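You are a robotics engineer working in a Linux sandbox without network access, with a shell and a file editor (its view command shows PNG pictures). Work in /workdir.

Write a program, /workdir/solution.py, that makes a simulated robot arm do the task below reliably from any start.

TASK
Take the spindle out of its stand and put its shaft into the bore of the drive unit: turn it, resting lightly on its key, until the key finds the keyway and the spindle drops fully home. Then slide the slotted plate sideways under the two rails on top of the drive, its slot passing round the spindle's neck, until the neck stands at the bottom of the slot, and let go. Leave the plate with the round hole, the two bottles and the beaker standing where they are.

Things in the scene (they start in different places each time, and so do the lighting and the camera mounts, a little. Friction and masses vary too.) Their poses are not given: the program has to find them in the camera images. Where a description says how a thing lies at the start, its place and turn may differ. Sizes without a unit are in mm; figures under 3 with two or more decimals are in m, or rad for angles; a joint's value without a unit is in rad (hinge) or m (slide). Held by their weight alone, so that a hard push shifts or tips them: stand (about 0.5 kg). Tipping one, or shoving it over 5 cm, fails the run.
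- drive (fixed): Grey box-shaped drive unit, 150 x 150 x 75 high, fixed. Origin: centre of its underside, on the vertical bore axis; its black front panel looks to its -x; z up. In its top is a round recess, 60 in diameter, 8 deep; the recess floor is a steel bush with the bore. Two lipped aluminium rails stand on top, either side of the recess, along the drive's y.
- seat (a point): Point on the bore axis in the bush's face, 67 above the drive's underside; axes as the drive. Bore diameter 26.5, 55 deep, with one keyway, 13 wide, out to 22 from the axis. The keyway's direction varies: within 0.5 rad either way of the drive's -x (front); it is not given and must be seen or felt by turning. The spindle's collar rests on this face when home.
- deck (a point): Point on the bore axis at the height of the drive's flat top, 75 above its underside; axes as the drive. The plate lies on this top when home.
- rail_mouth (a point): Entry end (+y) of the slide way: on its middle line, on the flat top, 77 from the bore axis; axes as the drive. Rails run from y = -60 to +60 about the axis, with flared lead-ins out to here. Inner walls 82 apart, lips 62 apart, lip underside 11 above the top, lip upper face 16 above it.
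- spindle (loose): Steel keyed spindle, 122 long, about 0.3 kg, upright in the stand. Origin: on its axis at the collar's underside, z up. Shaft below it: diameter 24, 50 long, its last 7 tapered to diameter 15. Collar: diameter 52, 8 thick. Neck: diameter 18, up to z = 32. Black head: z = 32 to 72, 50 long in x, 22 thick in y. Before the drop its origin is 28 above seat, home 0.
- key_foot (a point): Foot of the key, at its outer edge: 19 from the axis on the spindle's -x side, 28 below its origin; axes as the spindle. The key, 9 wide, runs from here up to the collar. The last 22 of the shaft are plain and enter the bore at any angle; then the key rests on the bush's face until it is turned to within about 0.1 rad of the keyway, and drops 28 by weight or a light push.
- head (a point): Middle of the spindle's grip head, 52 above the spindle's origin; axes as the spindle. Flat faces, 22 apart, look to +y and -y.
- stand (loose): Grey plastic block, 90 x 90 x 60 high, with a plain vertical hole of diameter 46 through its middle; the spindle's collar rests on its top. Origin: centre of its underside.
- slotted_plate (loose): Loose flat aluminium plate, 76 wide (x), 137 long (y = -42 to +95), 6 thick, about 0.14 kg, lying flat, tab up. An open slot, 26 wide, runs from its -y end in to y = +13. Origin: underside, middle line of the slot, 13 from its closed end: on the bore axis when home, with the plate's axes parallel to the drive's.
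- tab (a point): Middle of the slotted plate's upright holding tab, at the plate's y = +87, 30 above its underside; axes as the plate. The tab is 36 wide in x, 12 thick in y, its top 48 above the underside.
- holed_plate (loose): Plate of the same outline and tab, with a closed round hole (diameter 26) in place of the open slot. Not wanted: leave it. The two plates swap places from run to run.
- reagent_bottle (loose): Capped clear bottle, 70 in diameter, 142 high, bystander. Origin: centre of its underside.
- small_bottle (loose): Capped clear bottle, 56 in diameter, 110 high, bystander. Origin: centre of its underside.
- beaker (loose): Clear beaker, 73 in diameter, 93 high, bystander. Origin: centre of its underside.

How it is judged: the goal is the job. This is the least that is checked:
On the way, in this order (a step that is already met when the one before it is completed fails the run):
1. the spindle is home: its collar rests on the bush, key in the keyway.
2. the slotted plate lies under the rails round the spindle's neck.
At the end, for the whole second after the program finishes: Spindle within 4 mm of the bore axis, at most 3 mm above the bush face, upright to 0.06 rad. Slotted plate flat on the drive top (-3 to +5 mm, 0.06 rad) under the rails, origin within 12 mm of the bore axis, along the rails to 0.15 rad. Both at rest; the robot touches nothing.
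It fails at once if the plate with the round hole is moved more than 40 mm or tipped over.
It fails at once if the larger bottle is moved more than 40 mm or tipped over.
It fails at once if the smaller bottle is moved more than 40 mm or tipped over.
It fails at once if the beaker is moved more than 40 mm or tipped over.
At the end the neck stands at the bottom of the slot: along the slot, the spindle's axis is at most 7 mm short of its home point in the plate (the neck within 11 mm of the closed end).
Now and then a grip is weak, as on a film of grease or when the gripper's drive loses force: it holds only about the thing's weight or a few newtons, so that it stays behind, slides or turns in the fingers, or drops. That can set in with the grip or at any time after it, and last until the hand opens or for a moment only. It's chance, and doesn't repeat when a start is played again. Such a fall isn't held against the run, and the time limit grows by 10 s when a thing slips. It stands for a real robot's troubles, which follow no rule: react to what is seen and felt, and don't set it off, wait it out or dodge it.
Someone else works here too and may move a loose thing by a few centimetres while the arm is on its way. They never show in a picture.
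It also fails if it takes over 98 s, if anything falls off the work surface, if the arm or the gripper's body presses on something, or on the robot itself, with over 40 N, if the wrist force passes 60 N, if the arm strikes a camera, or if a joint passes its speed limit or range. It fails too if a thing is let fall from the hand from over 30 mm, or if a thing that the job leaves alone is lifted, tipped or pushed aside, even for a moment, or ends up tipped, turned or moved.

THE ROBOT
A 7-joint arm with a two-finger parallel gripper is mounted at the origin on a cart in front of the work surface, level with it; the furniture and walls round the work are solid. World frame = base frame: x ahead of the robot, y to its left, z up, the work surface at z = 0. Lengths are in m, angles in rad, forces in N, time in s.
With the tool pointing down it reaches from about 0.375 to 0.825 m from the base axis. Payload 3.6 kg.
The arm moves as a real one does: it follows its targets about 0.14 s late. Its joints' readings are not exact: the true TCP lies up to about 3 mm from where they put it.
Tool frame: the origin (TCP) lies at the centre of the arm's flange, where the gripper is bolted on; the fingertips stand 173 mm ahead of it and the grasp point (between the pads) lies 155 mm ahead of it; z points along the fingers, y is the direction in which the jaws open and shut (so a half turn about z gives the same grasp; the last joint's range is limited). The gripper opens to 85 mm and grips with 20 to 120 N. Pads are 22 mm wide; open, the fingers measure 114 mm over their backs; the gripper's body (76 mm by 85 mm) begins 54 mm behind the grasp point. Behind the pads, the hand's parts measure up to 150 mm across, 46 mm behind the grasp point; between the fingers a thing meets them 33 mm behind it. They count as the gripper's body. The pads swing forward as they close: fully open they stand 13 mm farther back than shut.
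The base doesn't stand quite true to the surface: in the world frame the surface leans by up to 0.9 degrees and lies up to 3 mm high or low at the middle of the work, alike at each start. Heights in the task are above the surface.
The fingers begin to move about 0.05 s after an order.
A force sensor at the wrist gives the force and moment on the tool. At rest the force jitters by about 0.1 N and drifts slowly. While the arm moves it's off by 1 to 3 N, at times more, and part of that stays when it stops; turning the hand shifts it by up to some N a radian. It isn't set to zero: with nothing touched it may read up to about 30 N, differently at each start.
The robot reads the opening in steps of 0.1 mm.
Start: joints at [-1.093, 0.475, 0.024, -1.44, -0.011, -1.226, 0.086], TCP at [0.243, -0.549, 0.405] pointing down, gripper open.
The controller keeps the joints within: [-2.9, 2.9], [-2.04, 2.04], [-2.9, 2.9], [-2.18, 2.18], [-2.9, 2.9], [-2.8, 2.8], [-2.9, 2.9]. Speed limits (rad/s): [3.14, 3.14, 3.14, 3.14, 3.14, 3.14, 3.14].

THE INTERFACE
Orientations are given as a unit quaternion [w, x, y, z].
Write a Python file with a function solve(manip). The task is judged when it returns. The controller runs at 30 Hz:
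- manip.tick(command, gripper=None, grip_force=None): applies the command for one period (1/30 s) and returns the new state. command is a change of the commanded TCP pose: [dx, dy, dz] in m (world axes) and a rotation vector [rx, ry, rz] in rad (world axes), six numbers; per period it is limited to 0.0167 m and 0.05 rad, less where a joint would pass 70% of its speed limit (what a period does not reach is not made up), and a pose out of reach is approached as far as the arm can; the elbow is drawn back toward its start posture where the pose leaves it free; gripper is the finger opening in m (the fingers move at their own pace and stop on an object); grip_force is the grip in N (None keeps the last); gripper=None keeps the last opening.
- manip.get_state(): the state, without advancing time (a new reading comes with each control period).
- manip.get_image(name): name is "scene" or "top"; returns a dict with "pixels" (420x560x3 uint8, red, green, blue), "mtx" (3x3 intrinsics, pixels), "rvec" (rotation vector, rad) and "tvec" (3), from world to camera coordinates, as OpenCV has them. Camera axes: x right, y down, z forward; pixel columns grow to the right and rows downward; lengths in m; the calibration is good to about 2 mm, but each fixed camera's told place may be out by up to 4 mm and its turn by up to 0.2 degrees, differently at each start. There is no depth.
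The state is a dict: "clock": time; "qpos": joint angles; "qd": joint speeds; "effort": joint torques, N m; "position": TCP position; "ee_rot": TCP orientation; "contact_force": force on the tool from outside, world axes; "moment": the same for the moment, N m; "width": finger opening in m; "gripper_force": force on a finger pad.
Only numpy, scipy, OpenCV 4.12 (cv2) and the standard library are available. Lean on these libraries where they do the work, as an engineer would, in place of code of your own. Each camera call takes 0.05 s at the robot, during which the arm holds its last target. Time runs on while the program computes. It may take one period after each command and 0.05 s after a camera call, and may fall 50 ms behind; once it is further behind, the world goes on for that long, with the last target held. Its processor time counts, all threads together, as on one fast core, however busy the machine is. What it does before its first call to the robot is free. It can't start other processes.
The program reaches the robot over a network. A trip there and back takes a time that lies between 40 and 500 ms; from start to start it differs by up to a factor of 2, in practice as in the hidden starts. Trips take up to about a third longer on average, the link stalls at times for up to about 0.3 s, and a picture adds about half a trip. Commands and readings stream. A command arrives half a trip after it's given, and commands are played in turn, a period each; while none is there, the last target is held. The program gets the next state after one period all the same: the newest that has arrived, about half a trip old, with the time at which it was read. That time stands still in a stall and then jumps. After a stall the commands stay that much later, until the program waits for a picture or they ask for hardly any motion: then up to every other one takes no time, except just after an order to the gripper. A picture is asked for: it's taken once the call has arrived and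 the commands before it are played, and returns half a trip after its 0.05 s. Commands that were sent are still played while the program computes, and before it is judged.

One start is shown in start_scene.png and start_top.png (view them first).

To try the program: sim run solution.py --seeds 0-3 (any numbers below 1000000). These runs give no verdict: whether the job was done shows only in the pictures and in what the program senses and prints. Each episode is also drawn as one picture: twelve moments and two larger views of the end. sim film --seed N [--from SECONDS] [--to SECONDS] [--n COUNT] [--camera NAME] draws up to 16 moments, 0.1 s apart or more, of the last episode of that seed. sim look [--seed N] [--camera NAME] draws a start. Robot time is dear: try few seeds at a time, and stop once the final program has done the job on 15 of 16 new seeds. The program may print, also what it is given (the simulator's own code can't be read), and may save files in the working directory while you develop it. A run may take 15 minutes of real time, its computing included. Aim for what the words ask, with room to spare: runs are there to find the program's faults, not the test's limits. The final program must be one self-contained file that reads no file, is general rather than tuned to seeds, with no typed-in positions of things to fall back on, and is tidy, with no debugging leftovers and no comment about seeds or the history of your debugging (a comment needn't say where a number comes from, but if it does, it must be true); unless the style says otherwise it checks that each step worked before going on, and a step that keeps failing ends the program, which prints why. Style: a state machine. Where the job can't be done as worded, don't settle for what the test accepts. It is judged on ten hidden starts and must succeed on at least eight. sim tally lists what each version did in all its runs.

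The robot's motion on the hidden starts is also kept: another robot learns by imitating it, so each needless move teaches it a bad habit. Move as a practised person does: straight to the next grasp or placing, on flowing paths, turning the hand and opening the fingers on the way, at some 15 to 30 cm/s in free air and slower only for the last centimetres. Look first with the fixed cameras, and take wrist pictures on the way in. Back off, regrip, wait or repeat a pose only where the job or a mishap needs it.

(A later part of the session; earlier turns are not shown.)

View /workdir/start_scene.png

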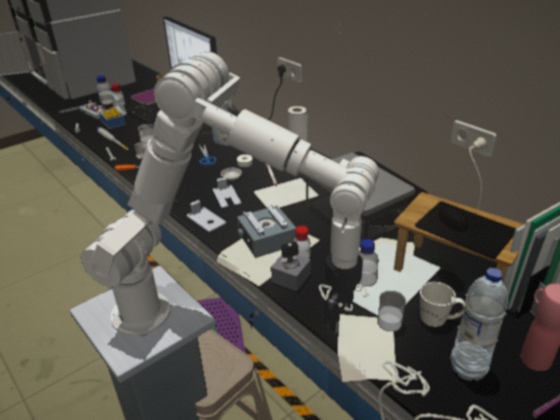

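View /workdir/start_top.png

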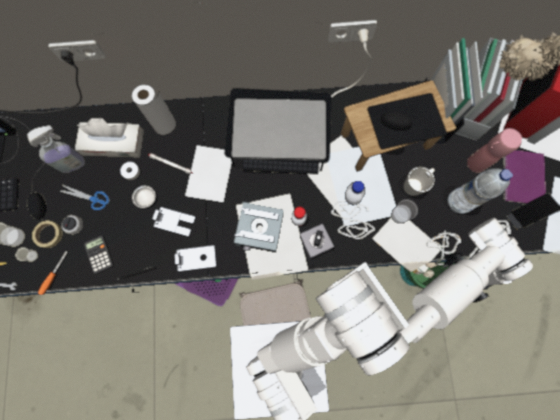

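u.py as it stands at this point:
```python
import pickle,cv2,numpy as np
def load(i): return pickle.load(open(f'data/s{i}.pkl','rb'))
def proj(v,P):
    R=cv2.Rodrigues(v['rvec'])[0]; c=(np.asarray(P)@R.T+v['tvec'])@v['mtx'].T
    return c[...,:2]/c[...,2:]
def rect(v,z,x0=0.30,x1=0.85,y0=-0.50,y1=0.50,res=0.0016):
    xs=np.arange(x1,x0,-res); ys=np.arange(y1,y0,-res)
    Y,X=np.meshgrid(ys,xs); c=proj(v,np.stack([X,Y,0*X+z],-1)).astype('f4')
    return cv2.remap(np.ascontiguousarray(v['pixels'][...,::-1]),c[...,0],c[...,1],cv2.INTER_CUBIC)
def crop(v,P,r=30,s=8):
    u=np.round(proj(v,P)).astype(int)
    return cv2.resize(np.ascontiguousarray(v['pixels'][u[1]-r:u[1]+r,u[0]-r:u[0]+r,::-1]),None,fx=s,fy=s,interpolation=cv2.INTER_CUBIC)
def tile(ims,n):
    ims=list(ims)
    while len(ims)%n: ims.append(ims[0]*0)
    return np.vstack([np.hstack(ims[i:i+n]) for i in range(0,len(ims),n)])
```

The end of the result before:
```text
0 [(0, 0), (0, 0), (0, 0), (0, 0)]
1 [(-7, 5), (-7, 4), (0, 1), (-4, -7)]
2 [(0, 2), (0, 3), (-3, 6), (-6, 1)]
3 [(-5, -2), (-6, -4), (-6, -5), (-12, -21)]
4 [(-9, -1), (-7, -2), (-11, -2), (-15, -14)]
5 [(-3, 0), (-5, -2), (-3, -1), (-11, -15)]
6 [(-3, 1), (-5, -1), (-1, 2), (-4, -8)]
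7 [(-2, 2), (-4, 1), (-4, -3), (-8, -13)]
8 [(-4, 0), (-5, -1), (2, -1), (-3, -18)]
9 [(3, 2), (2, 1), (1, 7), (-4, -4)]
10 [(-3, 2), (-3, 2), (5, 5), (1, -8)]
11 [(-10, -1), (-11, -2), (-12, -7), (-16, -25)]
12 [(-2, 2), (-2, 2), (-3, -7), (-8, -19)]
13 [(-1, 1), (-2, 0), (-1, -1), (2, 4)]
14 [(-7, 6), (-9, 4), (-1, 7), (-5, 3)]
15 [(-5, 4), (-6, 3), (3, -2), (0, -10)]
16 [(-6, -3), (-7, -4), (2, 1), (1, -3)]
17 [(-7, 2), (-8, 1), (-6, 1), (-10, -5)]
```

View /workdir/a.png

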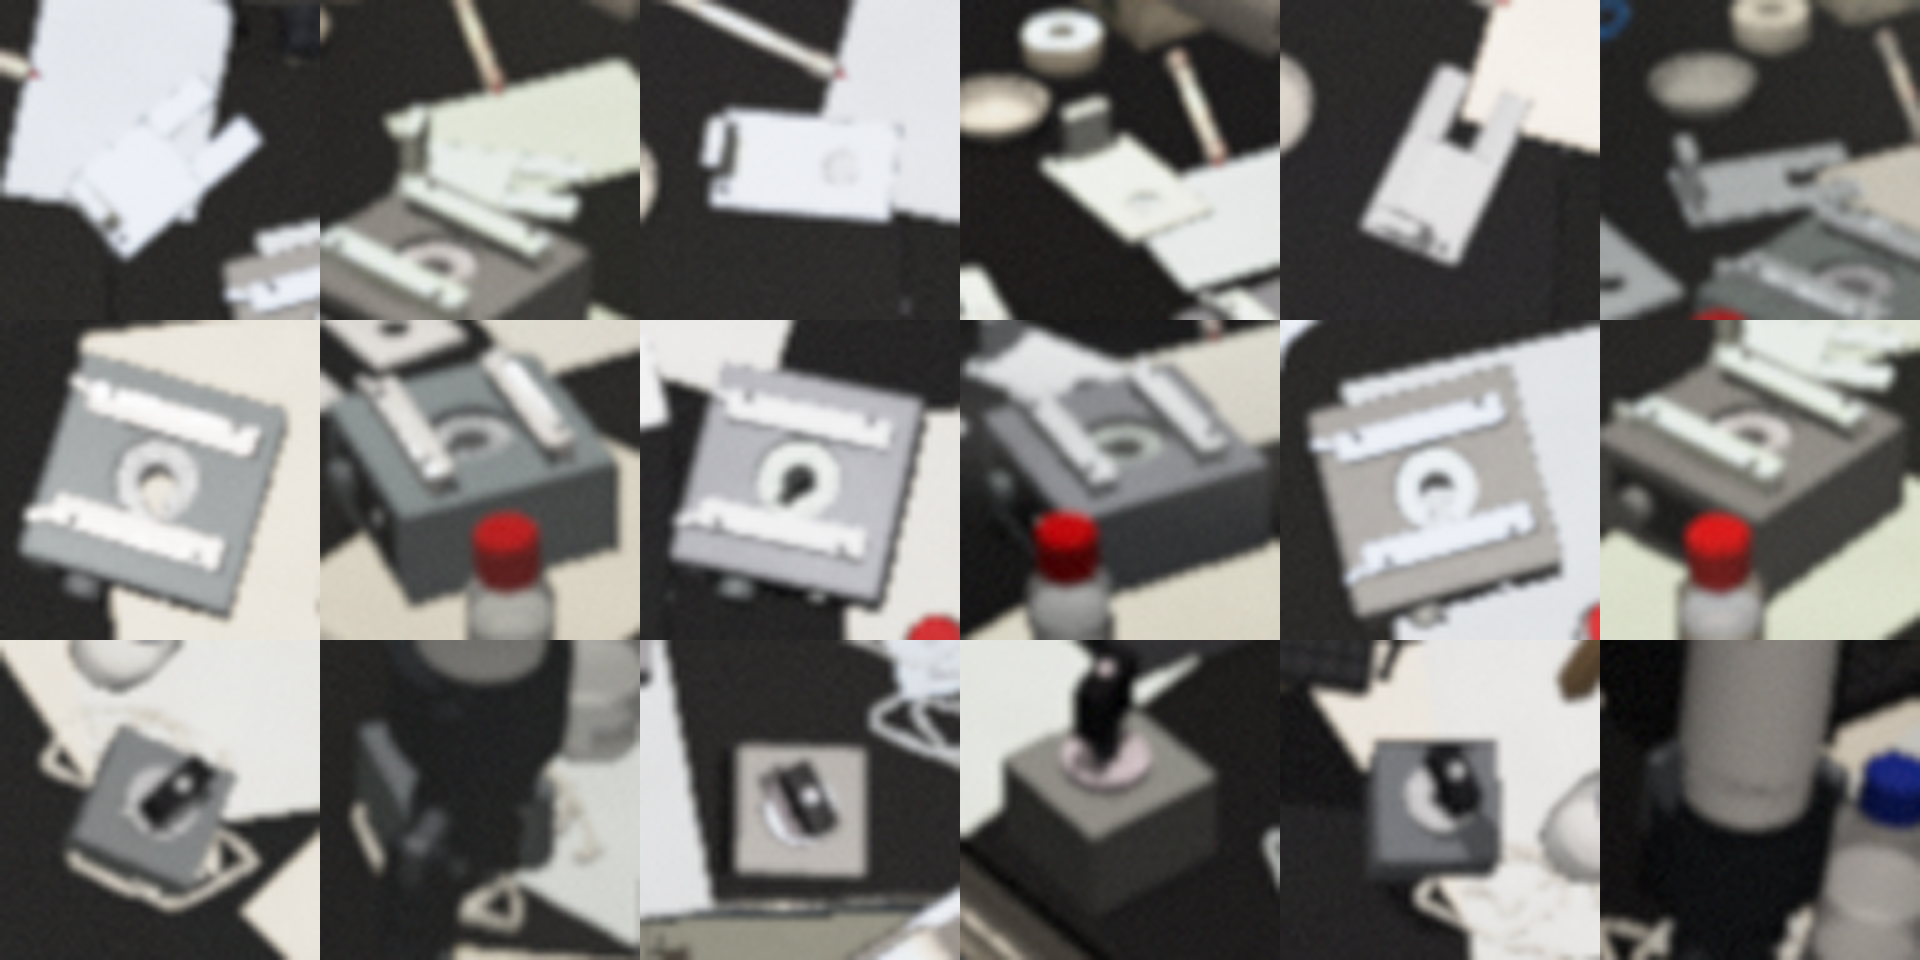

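```bash
cd /workdir; cat > vis.py <<'E'
import cv2, numpy as np
from scipy.optimize import least_squares
from scipy.spatial.transform import Rotation
cv2.setNumThreads(1)
MM=1e-3
SURFACE=np.array([0.0,0.0,0.0])
def surface_z(x,y): return SURFACE[0]+SURFACE[1]*(x-0.55)+SURFACE[2]*y
def lean(): return Rotation.from_rotvec([SURFACE[2],-SURFACE[1],0]).as_matrix()
def turn(a):
    c,s=np.cos(a),np.sin(a); return np.array([[c,-s,0],[s,c,0],[0,0,1.]])
def frame(pose):
    return lean()@turn(pose[2]), np.array([pose[0],pose[1],surface_z(pose[0],pose[1])])
def loop(c,z): 
    p=[(x,y,z) for x,y in c]; return list(zip(p,p[1:]+p[:1]))
def corners(x0,x1,y0,y1): return [(x0,y0),(x1,y0),(x1,y1),(x0,y1)]
def circle(r,z,n=16): 
    a=np.arange(n)*2*np.pi/n; r=r*2/(1+np.cos(np.pi/n)); return loop(list(zip(r*np.cos(a),r*np.sin(a))),z)
def posts(c,z0,z1): return [((x,y,z0),(x,y,z1)) for x,y in c]
class Model:
    def __init__(s,edges,solids,step=5):
        P,T=[],[]
        for p,q in np.array(edges,float):
            L=np.linalg.norm(q-p); n=max(1,int(L/step))
            P+= [p+(q-p)*(i+.5)/n for i in range(n)]; T+=[(q-p)/L]*n
        s.P=np.array(P)*MM; s.T=np.array(T); b=np.array(solids,float).reshape(-1,3,2)*MM
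        s.lo=b[:,:,0]+.3*MM; s.hi=b[:,:,1]-.3*MM
    def visible(s,R,t,eye):
        d=(eye-t)@R-s.P
        a=(s.lo[:,None]-s.P)/d; b=(s.hi[:,None]-s.P)/d
        return ~(np.maximum(np.minimum(a,b).max(2),0)<np.maximum(a,b).min(2)).any(0)
TAB=corners(-18,18,81,93)
def plate(outline,extra):
    return Model(loop(outline,6)+extra+loop(TAB,48)+posts(TAB,10,44),[(-18,18,81,93,0,48)])
SLOTTED=plate([(-38,-42),(-13,-42),(-13,13),(13,13),(13,-42),(38,-42),(38,95),(-38,95)],[])
HOLED=plate(corners(-38,38,-42,95),circle(13,6))
BOX=corners(-75,75,-75,75)
DRIVE=Model(loop(BOX,75)+posts(BOX,5,70)+circle(30,75,24)+[((x,-55,91),(x,55,91)) for x in (-31,31,-49,49)],
  [(-75,75,-75,75,0,75),(31,49,-60,60,75,91),(-49,-31,-60,60,75,91)])
BL=corners(-45,45,-45,45)
STAND=Model(loop(BL,60)+posts(BL,5,55),[(-45,45,-45,45,0,60)])
HEAD=corners(-25,25,-11,11)
SPINDLE=Model(loop(HEAD,132)+loop(HEAD,92)+posts(HEAD,94,130)+circle(26,68,24),[(-25,25,-11,11,92,132)],3)
class View:
    def __init__(s,shot):
        s.img=shot['pixels'].astype('f4'); s.K=shot['mtx']; s.R=cv2.Rodrigues(np.asarray(shot['rvec']))[0]; s.eye=-s.R.T@shot['tvec']
    def project(s,P):
        c=(P-s.eye)@(s.K@s.R).T; return c[...,:2]/c[...,2:]
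    def sample(s,uv):
        return cv2.remap(s.img,uv.astype('f4'),None,cv2.INTER_CUBIC,borderMode=cv2.BORDER_REPLICATE)
    def plan(s,xs,ys,h):
        X,Y=np.meshgrid(xs,ys); return s.sample(s.project(np.dstack([X,Y,surface_z(X,Y)+h])))
CELL=3*MM
def directions(im,floor=6.):
    gx=cv2.Sobel(im,-1,1,0,scale=1/8); gy=cv2.Sobel(im,-1,0,1,scale=1/8)
    g=((gx+1j*gy)**2).sum(2); m=(gx*gx+gy*gy).sum(2)
    g=g/(m+floor**2)
    return np.dstack([g.real,g.imag]).astype('f4')
def search(view,model,heights,region,yaws,count):
    r=int(np.abs(np.linalg.norm(model.P[:,:2],axis=1)).max()/CELL)+2
    xs=np.arange(region[0]-r*CELL,region[1]+r*CELL,CELL); ys=np.arange(region[2]-r*CELL,region[3]+r*CELL,CELL)
    ny,nx=len(ys)-2*r,len(xs)-2*r
    S=np.zeros((len(yaws),ny,nx),'f4'); N=0
    for h in heights:
        f=directions(view.plan(xs,ys,h*MM)); fa,fb=f[...,0].copy(),f[...,1].copy()
        k=(abs(model.P[:,2]-h*MM)<1e-6)&(abs(model.T[:,2])<.5); N+=k.sum()
        p=model.P[k,0]+1j*model.P[k,1]; t=-(model.T[k,0]+1j*model.T[k,1])**2
        for i,a in enumerate(yaws):
            q=p*np.exp(1j*a)/CELL; w=t*np.exp(2j*a)
            ker=np.zeros((2*r+1,2*r+1,2),'f4')
            np.add.at(ker,(np.round(q.imag).astype(int)+r,np.round(q.real).astype(int)+r),np.c_[w.real,w.imag])
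            S[i]+=cv2.matchTemplate(f,ker,cv2.TM_CCORR)
    S/=N
    out=[]
    for _ in range(count):
        i,y,x=np.unravel_index(S.argmax(),S.shape)
        out.append((float(S[i,y,x]),np.array([xs[x+r],ys[y+r],yaws[i]])))
        near=abs(np.angle(np.exp(1j*(np.asarray(yaws)-yaws[i]))))<.4
        S[near,max(0,y-7):y+8,max(0,x-7):x+8]=-1
    return out
OFF=np.arange(-4,4.01,.5)
def measure(view,model,R,t,reach):
    k=model.visible(R,t,view.eye); P=model.P[k]
    W=P@R.T+t; uv=view.project(W); d=view.project(W+MM*model.T[k]@R.T)-uv
    L=np.linalg.norm(d,axis=1); n=np.c_[-d[:,1],d[:,0]]/L[:,None]
    g=uv[:,None]+OFF[:,None]*n[:,None]; a=(d/L[:,None])[:,None]*.7
    pa,pb=view.sample(g+a),view.sample(g-a); prof=(pa+pb)/2
    G=np.linalg.norm(prof[:,2:]-prof[:,:-2],axis=2); o=OFF[2:-2]
    l,c,r=G[:,:-2],G[:,1:-1],G[:,2:]
    peak=(c>=l)&(c>r)&(abs(o)<=reach)
    sc=peak*np.sqrt(c)*np.exp(-.5*(o/reach)**2); j=sc.argmax(1); i=np.arange(len(j))
    l,c,r=l[i,j],c[i,j],r[i,j]
    off=o[j]+.25*(l-r)/np.minimum(l-2*c+r,-1e-6)*peak[i,j]
    along=np.linalg.norm(pa-pb,axis=2)[i,j+2]/1.4
    w=peak[i,j]*c**2/(c**2+4*along**2+10**2)*np.minimum(1,L/L.max()*1.5)
    return P,uv+off[:,None]*n,n,w,off
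def refine(views,model,pose):
    for reach in (2.5,1.5,1.0):
        ms=[measure(v,model,*frame(pose),reach) for v in views]
        def res(p):
            R,t=frame(p)
            return np.concatenate([((v.project(P@R.T+t)-uv)*n).sum(1)*np.sqrt(w) for v,(P,uv,n,w,_) in zip(views,ms)])
        pose=least_squares(res,pose,loss='cauchy',f_scale=.4*reach/1.0,x_scale=[.001,.001,.02],max_nfev=4).x
    return pose
def support(view,model,pose):
    P,uv,n,w,off=measure(view,model,*frame(pose),1.5)
    return float(np.mean(w*np.exp(-.5*(off/.7)**2)))
E
cat > t1.py <<'E'
from u import *; from vis import *; import time
def draw(im,v,model,pose,u0,s,col):
    R,t=frame(pose); k=model.visible(R,t,v.eye)
    for p in v.project(model.P[k]@R.T+t): cv2.circle(im,tuple(np.round((p-u0+.5)*s-.5).astype(int)),1,col,-1)
reg=(.35,.8,-.5,.5); ims=[]; out={}
for i in range(18):
    d=load(i); top=View(d['top']); sc=View(d['scene']); t0=time.process_time()
    s=2.6;u0=np.array([130,160]); im=cv2.resize(d['top']['pixels'][160:290,130:430,::-1].copy(),None,fx=s,fy=s,interpolation=2)
    print('--',i); out[i]={}
    for nm,m,h,y,col in (('drive',DRIVE,[75,91],np.arange(-1.5,1.6,.1),(0,0,255)),('slot',SLOTTED,[6,48],np.arange(-3.1,3.2,.1),(0,200,0)),('hole',HOLED,[6,48],np.arange(-3.1,3.2,.1),(255,0,0)),('stand',STAND,[60],np.arange(-.8,.8,.13),(255,0,255)),('spin',SPINDLE,[132,68],np.arange(-1.5,1.6,.2),(0,255,255))):
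        c=search(top,m,h,reg,y,4); r=[]
        for s0,p in c:
            p=refine([top],m,p); r.append((support(top,m,p),s0,p))
        r.sort(key=lambda a:-a[0]); draw(im,top,m,r[0][2],u0,s,col); out[i][nm]=r[0][2]
        print(nm,r[0][2].round(3),' '.join('%.2f(%.2f)'%a[:2] for a in r))
    print(time.process_time()-t0); ims.append(im)
cv2.imwrite('a.png',tile(ims[:10],2));cv2.imwrite('b.png',tile(ims[10:],2)); pickle.dump(out,open('poses.pkl','wb'))
E
OMP_NUM_THREADS=1 python3 t1.py
```

View /workdir/a.png

```text
-- 0
drive [ 0.473  0.05  -0.283] 0.55(0.82) 0.40(0.40) 0.35(0.41) 0.34(0.46)
slot [ 0.459  0.271 -0.056] 0.66(0.81) 0.51(0.72) 0.41(0.58) 0.36(0.49)
hole [ 0.577  0.284 -0.12 ] 0.62(0.88) 0.60(0.72) 0.44(0.51) 0.43(0.66)
stand [ 0.493 -0.313 -0.437] 0.57(0.78) 0.38(0.52) 0.34(0.53) 0.33(0.53)
spin [ 0.472 -0.492  0.513] 0.29(0.60) 0.28(0.53) 0.19(0.54) 0.16(0.53)
2.244894297
-- 1
drive [0.439 0.095 0.269] 0.66(0.80) 0.46(0.43) 0.43(0.40) 0.42(0.44)
slot [ 0.525  0.374 -1.944] 0.65(0.82) 0.54(0.69) 0.43(0.56) 0.38(0.50)
hole [0.408 0.24  0.308] 0.66(0.84) 0.59(0.71) 0.46(0.66) 0.41(0.54)
stand [ 0.406 -0.261  0.102] 0.52(0.72) 0.36(0.59) 0.35(0.50) 0.25(0.50)
spin [ 0.405 -0.258 -0.17 ] 0.35(0.52) 0.30(0.61) 0.29(0.52) 0.19(0.54)
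2.2006762010000003
-- 2
drive [ 0.593 -0.034 -0.25 ] 0.61(0.76) 0.42(0.43) 0.38(0.42) 0.38(0.41)
slot [0.554 0.229 3.082] 0.61(0.77) 0.51(0.72) 0.44(0.51) 0.40(0.57)
hole [0.431 0.301 0.288] 0.60(0.88) 0.54(0.65) 0.47(0.57) 0.45(0.64)
stand [ 0.498 -0.336 -0.195] 0.54(0.67) 0.34(0.55) 0.32(0.53) 0.25(0.54)
spin [ 0.462 -0.477  0.486] 0.31(0.56) 0.29(0.56) 0.26(0.55) 0.20(0.59)
2.18031215
-- 3
drive [ 0.487 -0.051  0.053] 0.66(0.79) 0.42(0.46) 0.36(0.45) 0.34(0.48)
slot [ 0.459  0.319 -0.02 ] 0.68(0.88) 0.51(0.63) 0.43(0.52) 0.40(0.50)
hole [ 0.459  0.319 -0.019] 0.62(0.75) 0.56(0.75) 0.48(0.52) 0.37(0.52)
stand [ 0.539 -0.356  0.156] 0.62(0.77) 0.44(0.63) 0.36(0.53) 0.28(0.56)
spin [ 0.539 -0.355  0.798] 0.47(0.53) 0.31(0.53) 0.28(0.52) 0.20(0.55)
2.2456333079999995
-- 4
drive [ 0.49   0.072 -0.256] 0.62(0.71) 0.45(0.40) 0.35(0.35) 0.32(0.40)
slot [0.602 0.339 2.936] 0.65(0.76) 0.59(0.74) 0.47(0.47) 0.45(0.55)
hole [ 0.425  0.301 -0.312] 0.71(0.90) 0.59(0.64) 0.50(0.54) 0.49(0.67)
stand [ 0.451 -0.383 -0.395] 0.63(0.80) 0.44(0.52) 0.36(0.55) 0.29(0.53)
spin [ 0.486 -0.495  0.371] 0.24(0.61) 0.22(0.54) 0.21(0.53) 0.19(0.55)
2.241630894
-- 5
drive [ 0.574 -0.03  -0.126] 0.66(0.79) 0.43(0.40) 0.40(0.48) 0.23(0.44)
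slot [0.459 0.256 2.816] 0.64(0.82) 0.49(0.56) 0.46(0.46) 0.34(0.44)
hole [0.459 0.256 2.816] 0.58(0.69) 0.54(0.60) 0.49(0.54) 0.39(0.50)
stand [ 0.388 -0.197 -0.075] 0.60(0.89) 0.44(0.53) 0.39(0.53) 0.31(0.54)
spin [ 0.422 -0.461  0.478] 0.33(0.57) 0.30(0.53) 0.19(0.53) 0.16(0.54)
2.218637373
-- 6
drive [ 0.552 -0.04  -0.072] 0.65(0.80) 0.44(0.42) 0.39(0.38) 0.38(0.43)
slot [ 0.521  0.207 -1.827] 0.67(0.75) 0.56(0.71) 0.44(0.54) 0.44(0.48)
hole [0.529 0.403 0.289] 0.68(0.88) 0.60(0.64) 0.49(0.64) 0.46(0.53)
stand [ 0.557 -0.246  0.06 ] 0.58(0.77) 0.53(0.55) 0.39(0.47) 0.18(0.47)
spin [ 0.41   0.013 -1.163] 0.30(0.54) 0.30(0.55) 0.18(0.59) 0.17(0.56)
2.1656358210000004
-- 7
drive [ 0.581  0.052 -0.162] 0.59(0.79) 0.42(0.42) 0.39(0.41) 0.32(0.41)
slot [0.498 0.323 1.218] 0.64(0.82) 0.50(0.62) 0.44(0.50) 0.39(0.46)
hole [ 0.606  0.257 -0.325] 0.60(0.77) 0.58(0.73) 0.48(0.58) 0.42(0.56)
stand [ 0.52  -0.253 -0.348] 0.62(0.85) 0.41(0.59) 0.41(0.59) 0.37(0.58)
spin [ 0.409 -0.425  0.363] 0.30(0.55) 0.28(0.53) 0.18(0.55) 0.18(0.54)
2.1660553470000004
-- 8
drive [0.491 0.046 0.17 ] 0.66(0.80) 0.47(0.44) 0.41(0.44) 0.38(0.42)
slot [ 0.428  0.244 -0.344] 0.51(0.70) 0.47(0.49) 0.41(0.55) 0.32(0.54)
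hole [ 0.428  0.244 -0.341] 0.63(0.86) 0.46(0.66) 0.33(0.57) 0.33(0.49)
stand [ 0.494 -0.358 -0.198] 0.58(0.78) 0.38(0.57) 0.38(0.57) 0.32(0.52)
spin [ 0.41  -0.491  0.481] 0.31(0.56) 0.27(0.54) 0.18(0.55) 0.17(0.53)
2.174967832
-- 9
drive [0.527 0.03  0.164] 0.64(0.78) 0.42(0.46) 0.39(0.43) 0.30(0.46)
slot [0.637 0.318 0.771] 0.62(0.73) 0.51(0.70) 0.47(0.50) 0.40(0.57)
hole [0.458 0.265 0.419] 0.63(0.83) 0.58(0.71) 0.45(0.57) 0.42(0.65)
stand [ 0.458 -0.369 -0.58 ] 0.55(0.76) 0.46(0.53) 0.37(0.60) 0.33(0.51)
spin [ 0.515 -0.467  0.596] 0.31(0.59) 0.21(0.55) 0.19(0.57) 0.18(0.53)
2.188349487
-- 10
drive [ 0.544 -0.134 -0.208] 0.63(0.80) 0.40(0.45) 0.39(0.45) 0.38(0.38)
slot [0.449 0.358 2.011] 0.65(0.82) 0.49(0.61) 0.44(0.47) 0.39(0.45)
hole [0.606 0.285 0.311] 0.60(0.73) 0.59(0.70) 0.49(0.58) 0.40(0.53)
stand [ 0.408 -0.266 -0.31 ] 0.54(0.80) 0.36(0.55) 0.36(0.52) 0.33(0.53)
spin [ 0.419 -0.079  1.31 ] 0.30(0.55) 0.29(0.60) 0.28(0.54) 0.27(0.54)
2.246263872
-- 11
drive [ 0.514  0.046 -0.281] 0.57(0.79) 0.38(0.38) 0.36(0.47) 0.28(0.38)
slot [ 0.502  0.221 -1.307] 0.66(0.85) 0.47(0.57) 0.43(0.51) 0.41(0.54)
hole [ 0.502  0.221 -1.312] 0.61(0.76) 0.50(0.63) 0.41(0.51) 0.35(0.56)
stand [ 0.588 -0.252  0.009] 0.62(0.84) 0.47(0.61) 0.37(0.57) 0.17(0.47)
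spin [ 0.387 -0.056 -1.709] 0.29(0.55) 0.25(0.56) 0.20(0.56) 0.17(0.58)
2.2351336229999994
-- 12
drive [ 0.534  0.129 -0.192] 0.63(0.79) 0.46(0.42) 0.41(0.41) 0.37(0.40)
slot [0.476 0.338 0.049] 0.66(0.82) 0.47(0.59) 0.36(0.49) 0.32(0.46)
hole [0.476 0.338 0.046] 0.60(0.74) 0.57(0.72) 0.46(0.51) 0.40(0.56)
stand [ 0.559 -0.179  0.401] 0.56(0.80) 0.43(0.54) 0.42(0.52) 0.40(0.52)
spin [ 0.408  0.025 -1.116] 0.31(0.56) 0.30(0.55) 0.29(0.54) 0.21(0.59)
2.2453438749999997
-- 13
drive [ 0.502  0.048 -0.141] 0.57(0.78) 0.41(0.45) 0.36(0.45) 0.30(0.41)
slot [0.505 0.386 0.13 ] 0.68(0.81) 0.58(0.73) 0.44(0.51) 0.37(0.47)
hole [ 0.395  0.255 -0.093] 0.70(0.90) 0.63(0.71) 0.49(0.63) 0.47(0.56)
stand [ 0.5   -0.216  0.324] 0.54(0.78) 0.34(0.57) 0.34(0.53) 0.29(0.56)
spin [ 0.498 -0.216  0.026] 0.32(0.53) 0.31(0.58) 0.20(0.54) 0.18(0.55)
2.2843105890000004
-- 14
drive [0.508 0.086 0.218] 0.65(0.80) 0.48(0.44) 0.38(0.40) 0.37(0.45)
slot [0.629 0.311 1.194] 0.60(0.75) 0.57(0.69) 0.45(0.56) 0.33(0.48)
hole [ 0.433  0.279 -0.054] 0.69(0.87) 0.58(0.73) 0.50(0.65) 0.45(0.55)
stand [ 0.538 -0.392 -0.653] 0.61(0.75) 0.60(0.58) 0.40(0.52) 0.31(0.51)
spin [ 0.448 -0.493  0.554] 0.32(0.59) 0.29(0.53) 0.23(0.53) 0.20(0.54)
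2.2636060260000015
-- 15
drive [ 0.535  0.027 -0.266] 0.56(0.78) 0.35(0.41) 0.24(0.43) 0.21(0.42)
slot [ 0.481  0.272 -2.243] 0.71(0.82) 0.55(0.65) 0.45(0.49) 0.44(0.57)
hole [0.543 0.413 0.447] 0.67(0.81) 0.65(0.71) 0.49(0.57) 0.47(0.65)
stand [ 0.391 -0.267  0.071] 0.55(0.84) 0.43(0.56) 0.37(0.57) 0.28(0.58)
spin [ 0.392 -0.265  0.573] 0.44(0.52) 0.40(0.54) 0.22(0.54) 0.15(0.55)
2.196936686000001
-- 16
drive [ 0.527 -0.056 -0.092] 0.66(0.81) 0.46(0.42) 0.40(0.40) 0.37(0.44)
slot [ 0.521  0.227 -2.112] 0.64(0.73) 0.57(0.74) 0.43(0.55) 0.43(0.46)
hole [ 0.487  0.397 -0.008] 0.68(0.91) 0.57(0.63) 0.48(0.65) 0.44(0.50)
stand [ 0.518 -0.086 -0.088] 0.50(0.51) 0.50(0.68) 0.42(0.52) 0.32(0.53)
spin [ 0.461 -0.252  0.615] 0.39(0.56) 0.35(0.53) 0.30(0.55) 0.19(0.55)
2.165468425999997
-- 17
drive [ 0.469 -0.105 -0.08 ] 0.67(0.81) 0.46(0.40) 0.41(0.42) 0.40(0.46)
slot [ 0.409  0.286 -0.14 ] 0.72(0.84) 0.52(0.57) 0.40(0.46) 0.38(0.49)
hole [ 0.409  0.286 -0.139] 0.65(0.75) 0.63(0.72) 0.49(0.52) 0.44(0.52)
stand [ 0.439 -0.318  0.113] 0.53(0.72) 0.47(0.56) 0.43(0.55) 0.41(0.52)
spin [ 0.443 -0.497  0.463] 0.29(0.55) 0.25(0.53) 0.19(0.55) 0.17(0.54)
2.1749640990000003
```

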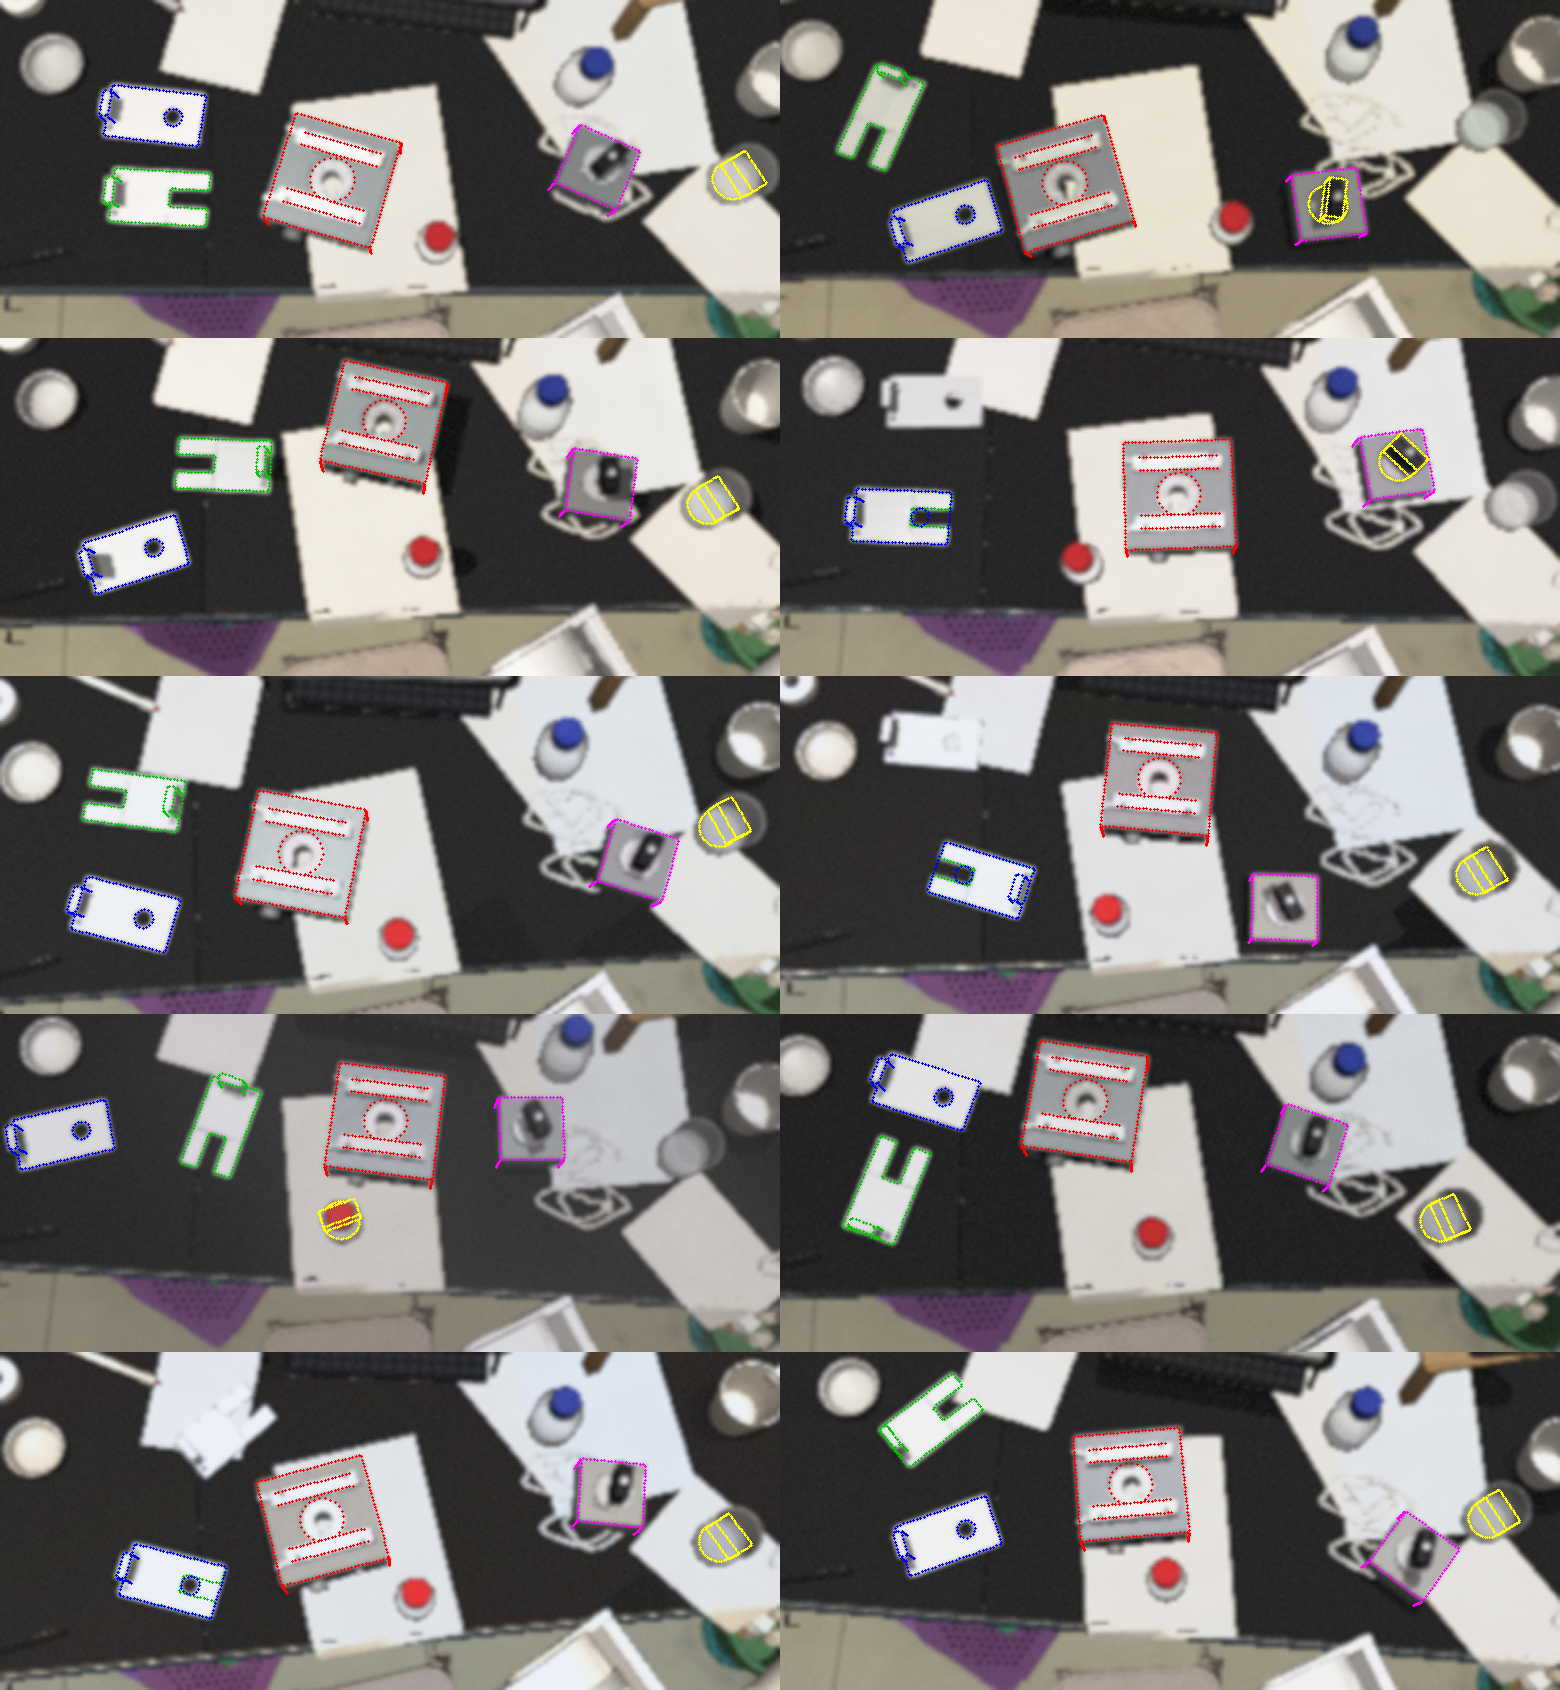

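```bash
cd /workdir; cat > t2.py <<'E'
from u import *; from vis import *
out=pickle.load(open('poses.pkl','rb'))
def local(v,pose,z,r=100,res=.25):
    a=np.arange(-r,r,res)*MM; X,Y=np.meshgrid(a,-a); R,t=frame(pose)
    return v.sample(v.project(np.dstack([X,Y,0*X+z*MM])@R.T+t))[...,::-1]
A=[];B=[];H=[]
for i in range(18):
    d=load(i); top=View(d['top'])
    A.append(local(top,out[i]['drive'],91)); B.append(local(top,out[i]['drive'],70))
    if i!=16: H.append(np.clip(local(top,[*out[i]['stand'][:2],0],132,50,.375),0,255)**.6*9.2)
A=np.mean(A,0);B=np.mean(B,0)
for im in (A,B):
  for k in range(0,800,40): im[k,::8]=(0,0,255); im[::8,k]=(0,0,255)
print(np.c_[np.arange(-100,100,.25)[::8],A[330:470,1::8,1].mean(0)].round(0).tolist())
cv2.imwrite('a.png',np.hstack([A,B])); cv2.imwrite('b.png',tile(H,6))
E
python3 t2.py
```

View /workdir/a.png

View /workdir/b.png

```text
[[-100.0, 190.0], [-98.0, 188.0], [-96.0, 186.0], [-94.0, 180.0], [-92.0, 168.0], [-90.0, 149.0], [-88.0, 123.0], [-86.0, 95.0], [-84.0, 77.0], [-82.0, 75.0], [-80.0, 92.0], [-78.0, 120.0], [-76.0, 145.0], [-74.0, 160.0], [-72.0, 167.0], [-70.0, 170.0], [-68.0, 170.0], [-66.0, 171.0], [-64.0, 170.0], [-62.0, 169.0], [-60.0, 164.0], [-58.0, 157.0], [-56.0, 150.0], [-54.0, 155.0], [-52.0, 179.0], [-50.0, 209.0], [-48.0, 227.0], [-46.0, 234.0], [-44.0, 236.0], [-42.0, 235.0], [-40.0, 234.0], [-38.0, 234.0], [-36.0, 232.0], [-34.0, 228.0], [-32.0, 220.0], [-30.0, 213.0], [-28.0, 209.0], [-26.0, 207.0], [-24.0, 207.0], [-22.0, 206.0], [-20.0, 206.0], [-18.0, 205.0], [-16.0, 205.0], [-14.0, 203.0], [-12.0, 198.0], [-10.0, 191.0], [-8.0, 181.0], [-6.0, 170.0], [-4.0, 158.0], [-2.0, 148.0], [0.0, 145.0], [2.0, 150.0], [4.0, 164.0], [6.0, 181.0], [8.0, 197.0], [10.0, 208.0], [12.0, 212.0], [14.0, 212.0], [16.0, 207.0], [18.0, 197.0], [20.0, 182.0], [22.0, 163.0], [24.0, 145.0], [26.0, 135.0], [28.0, 142.0], [30.0, 169.0], [32.0, 201.0], [34.0, 221.0], [36.0, 230.0], [38.0, 233.0], [40.0, 234.0], [42.0, 235.0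], [44.0, 235.0], [46.0, 233.0], [48.0, 227.0], [50.0, 214.0], [52.0, 198.0], [54.0, 182.0], [56.0, 172.0], [58.0, 169.0], [60.0, 168.0], [62.0, 168.0], [64.0, 167.0], [66.0, 164.0], [68.0, 156.0], [70.0, 145.0], [72.0, 131.0], [74.0, 116.0], [76.0, 103.0], [78.0, 96.0], [80.0, 91.0], [82.0, 87.0], [84.0, 82.0], [86.0, 77.0], [88.0, 72.0], [90.0, 69.0], [92.0, 67.0], [94.0, 66.0], [96.0, 65.0], [98.0, 64.0]]
[ WARN:0@2.055] global loadsave.cpp:1063 imwrite_ Unsupported depth image for selected encoder is fallbacked to CV_8U.
```

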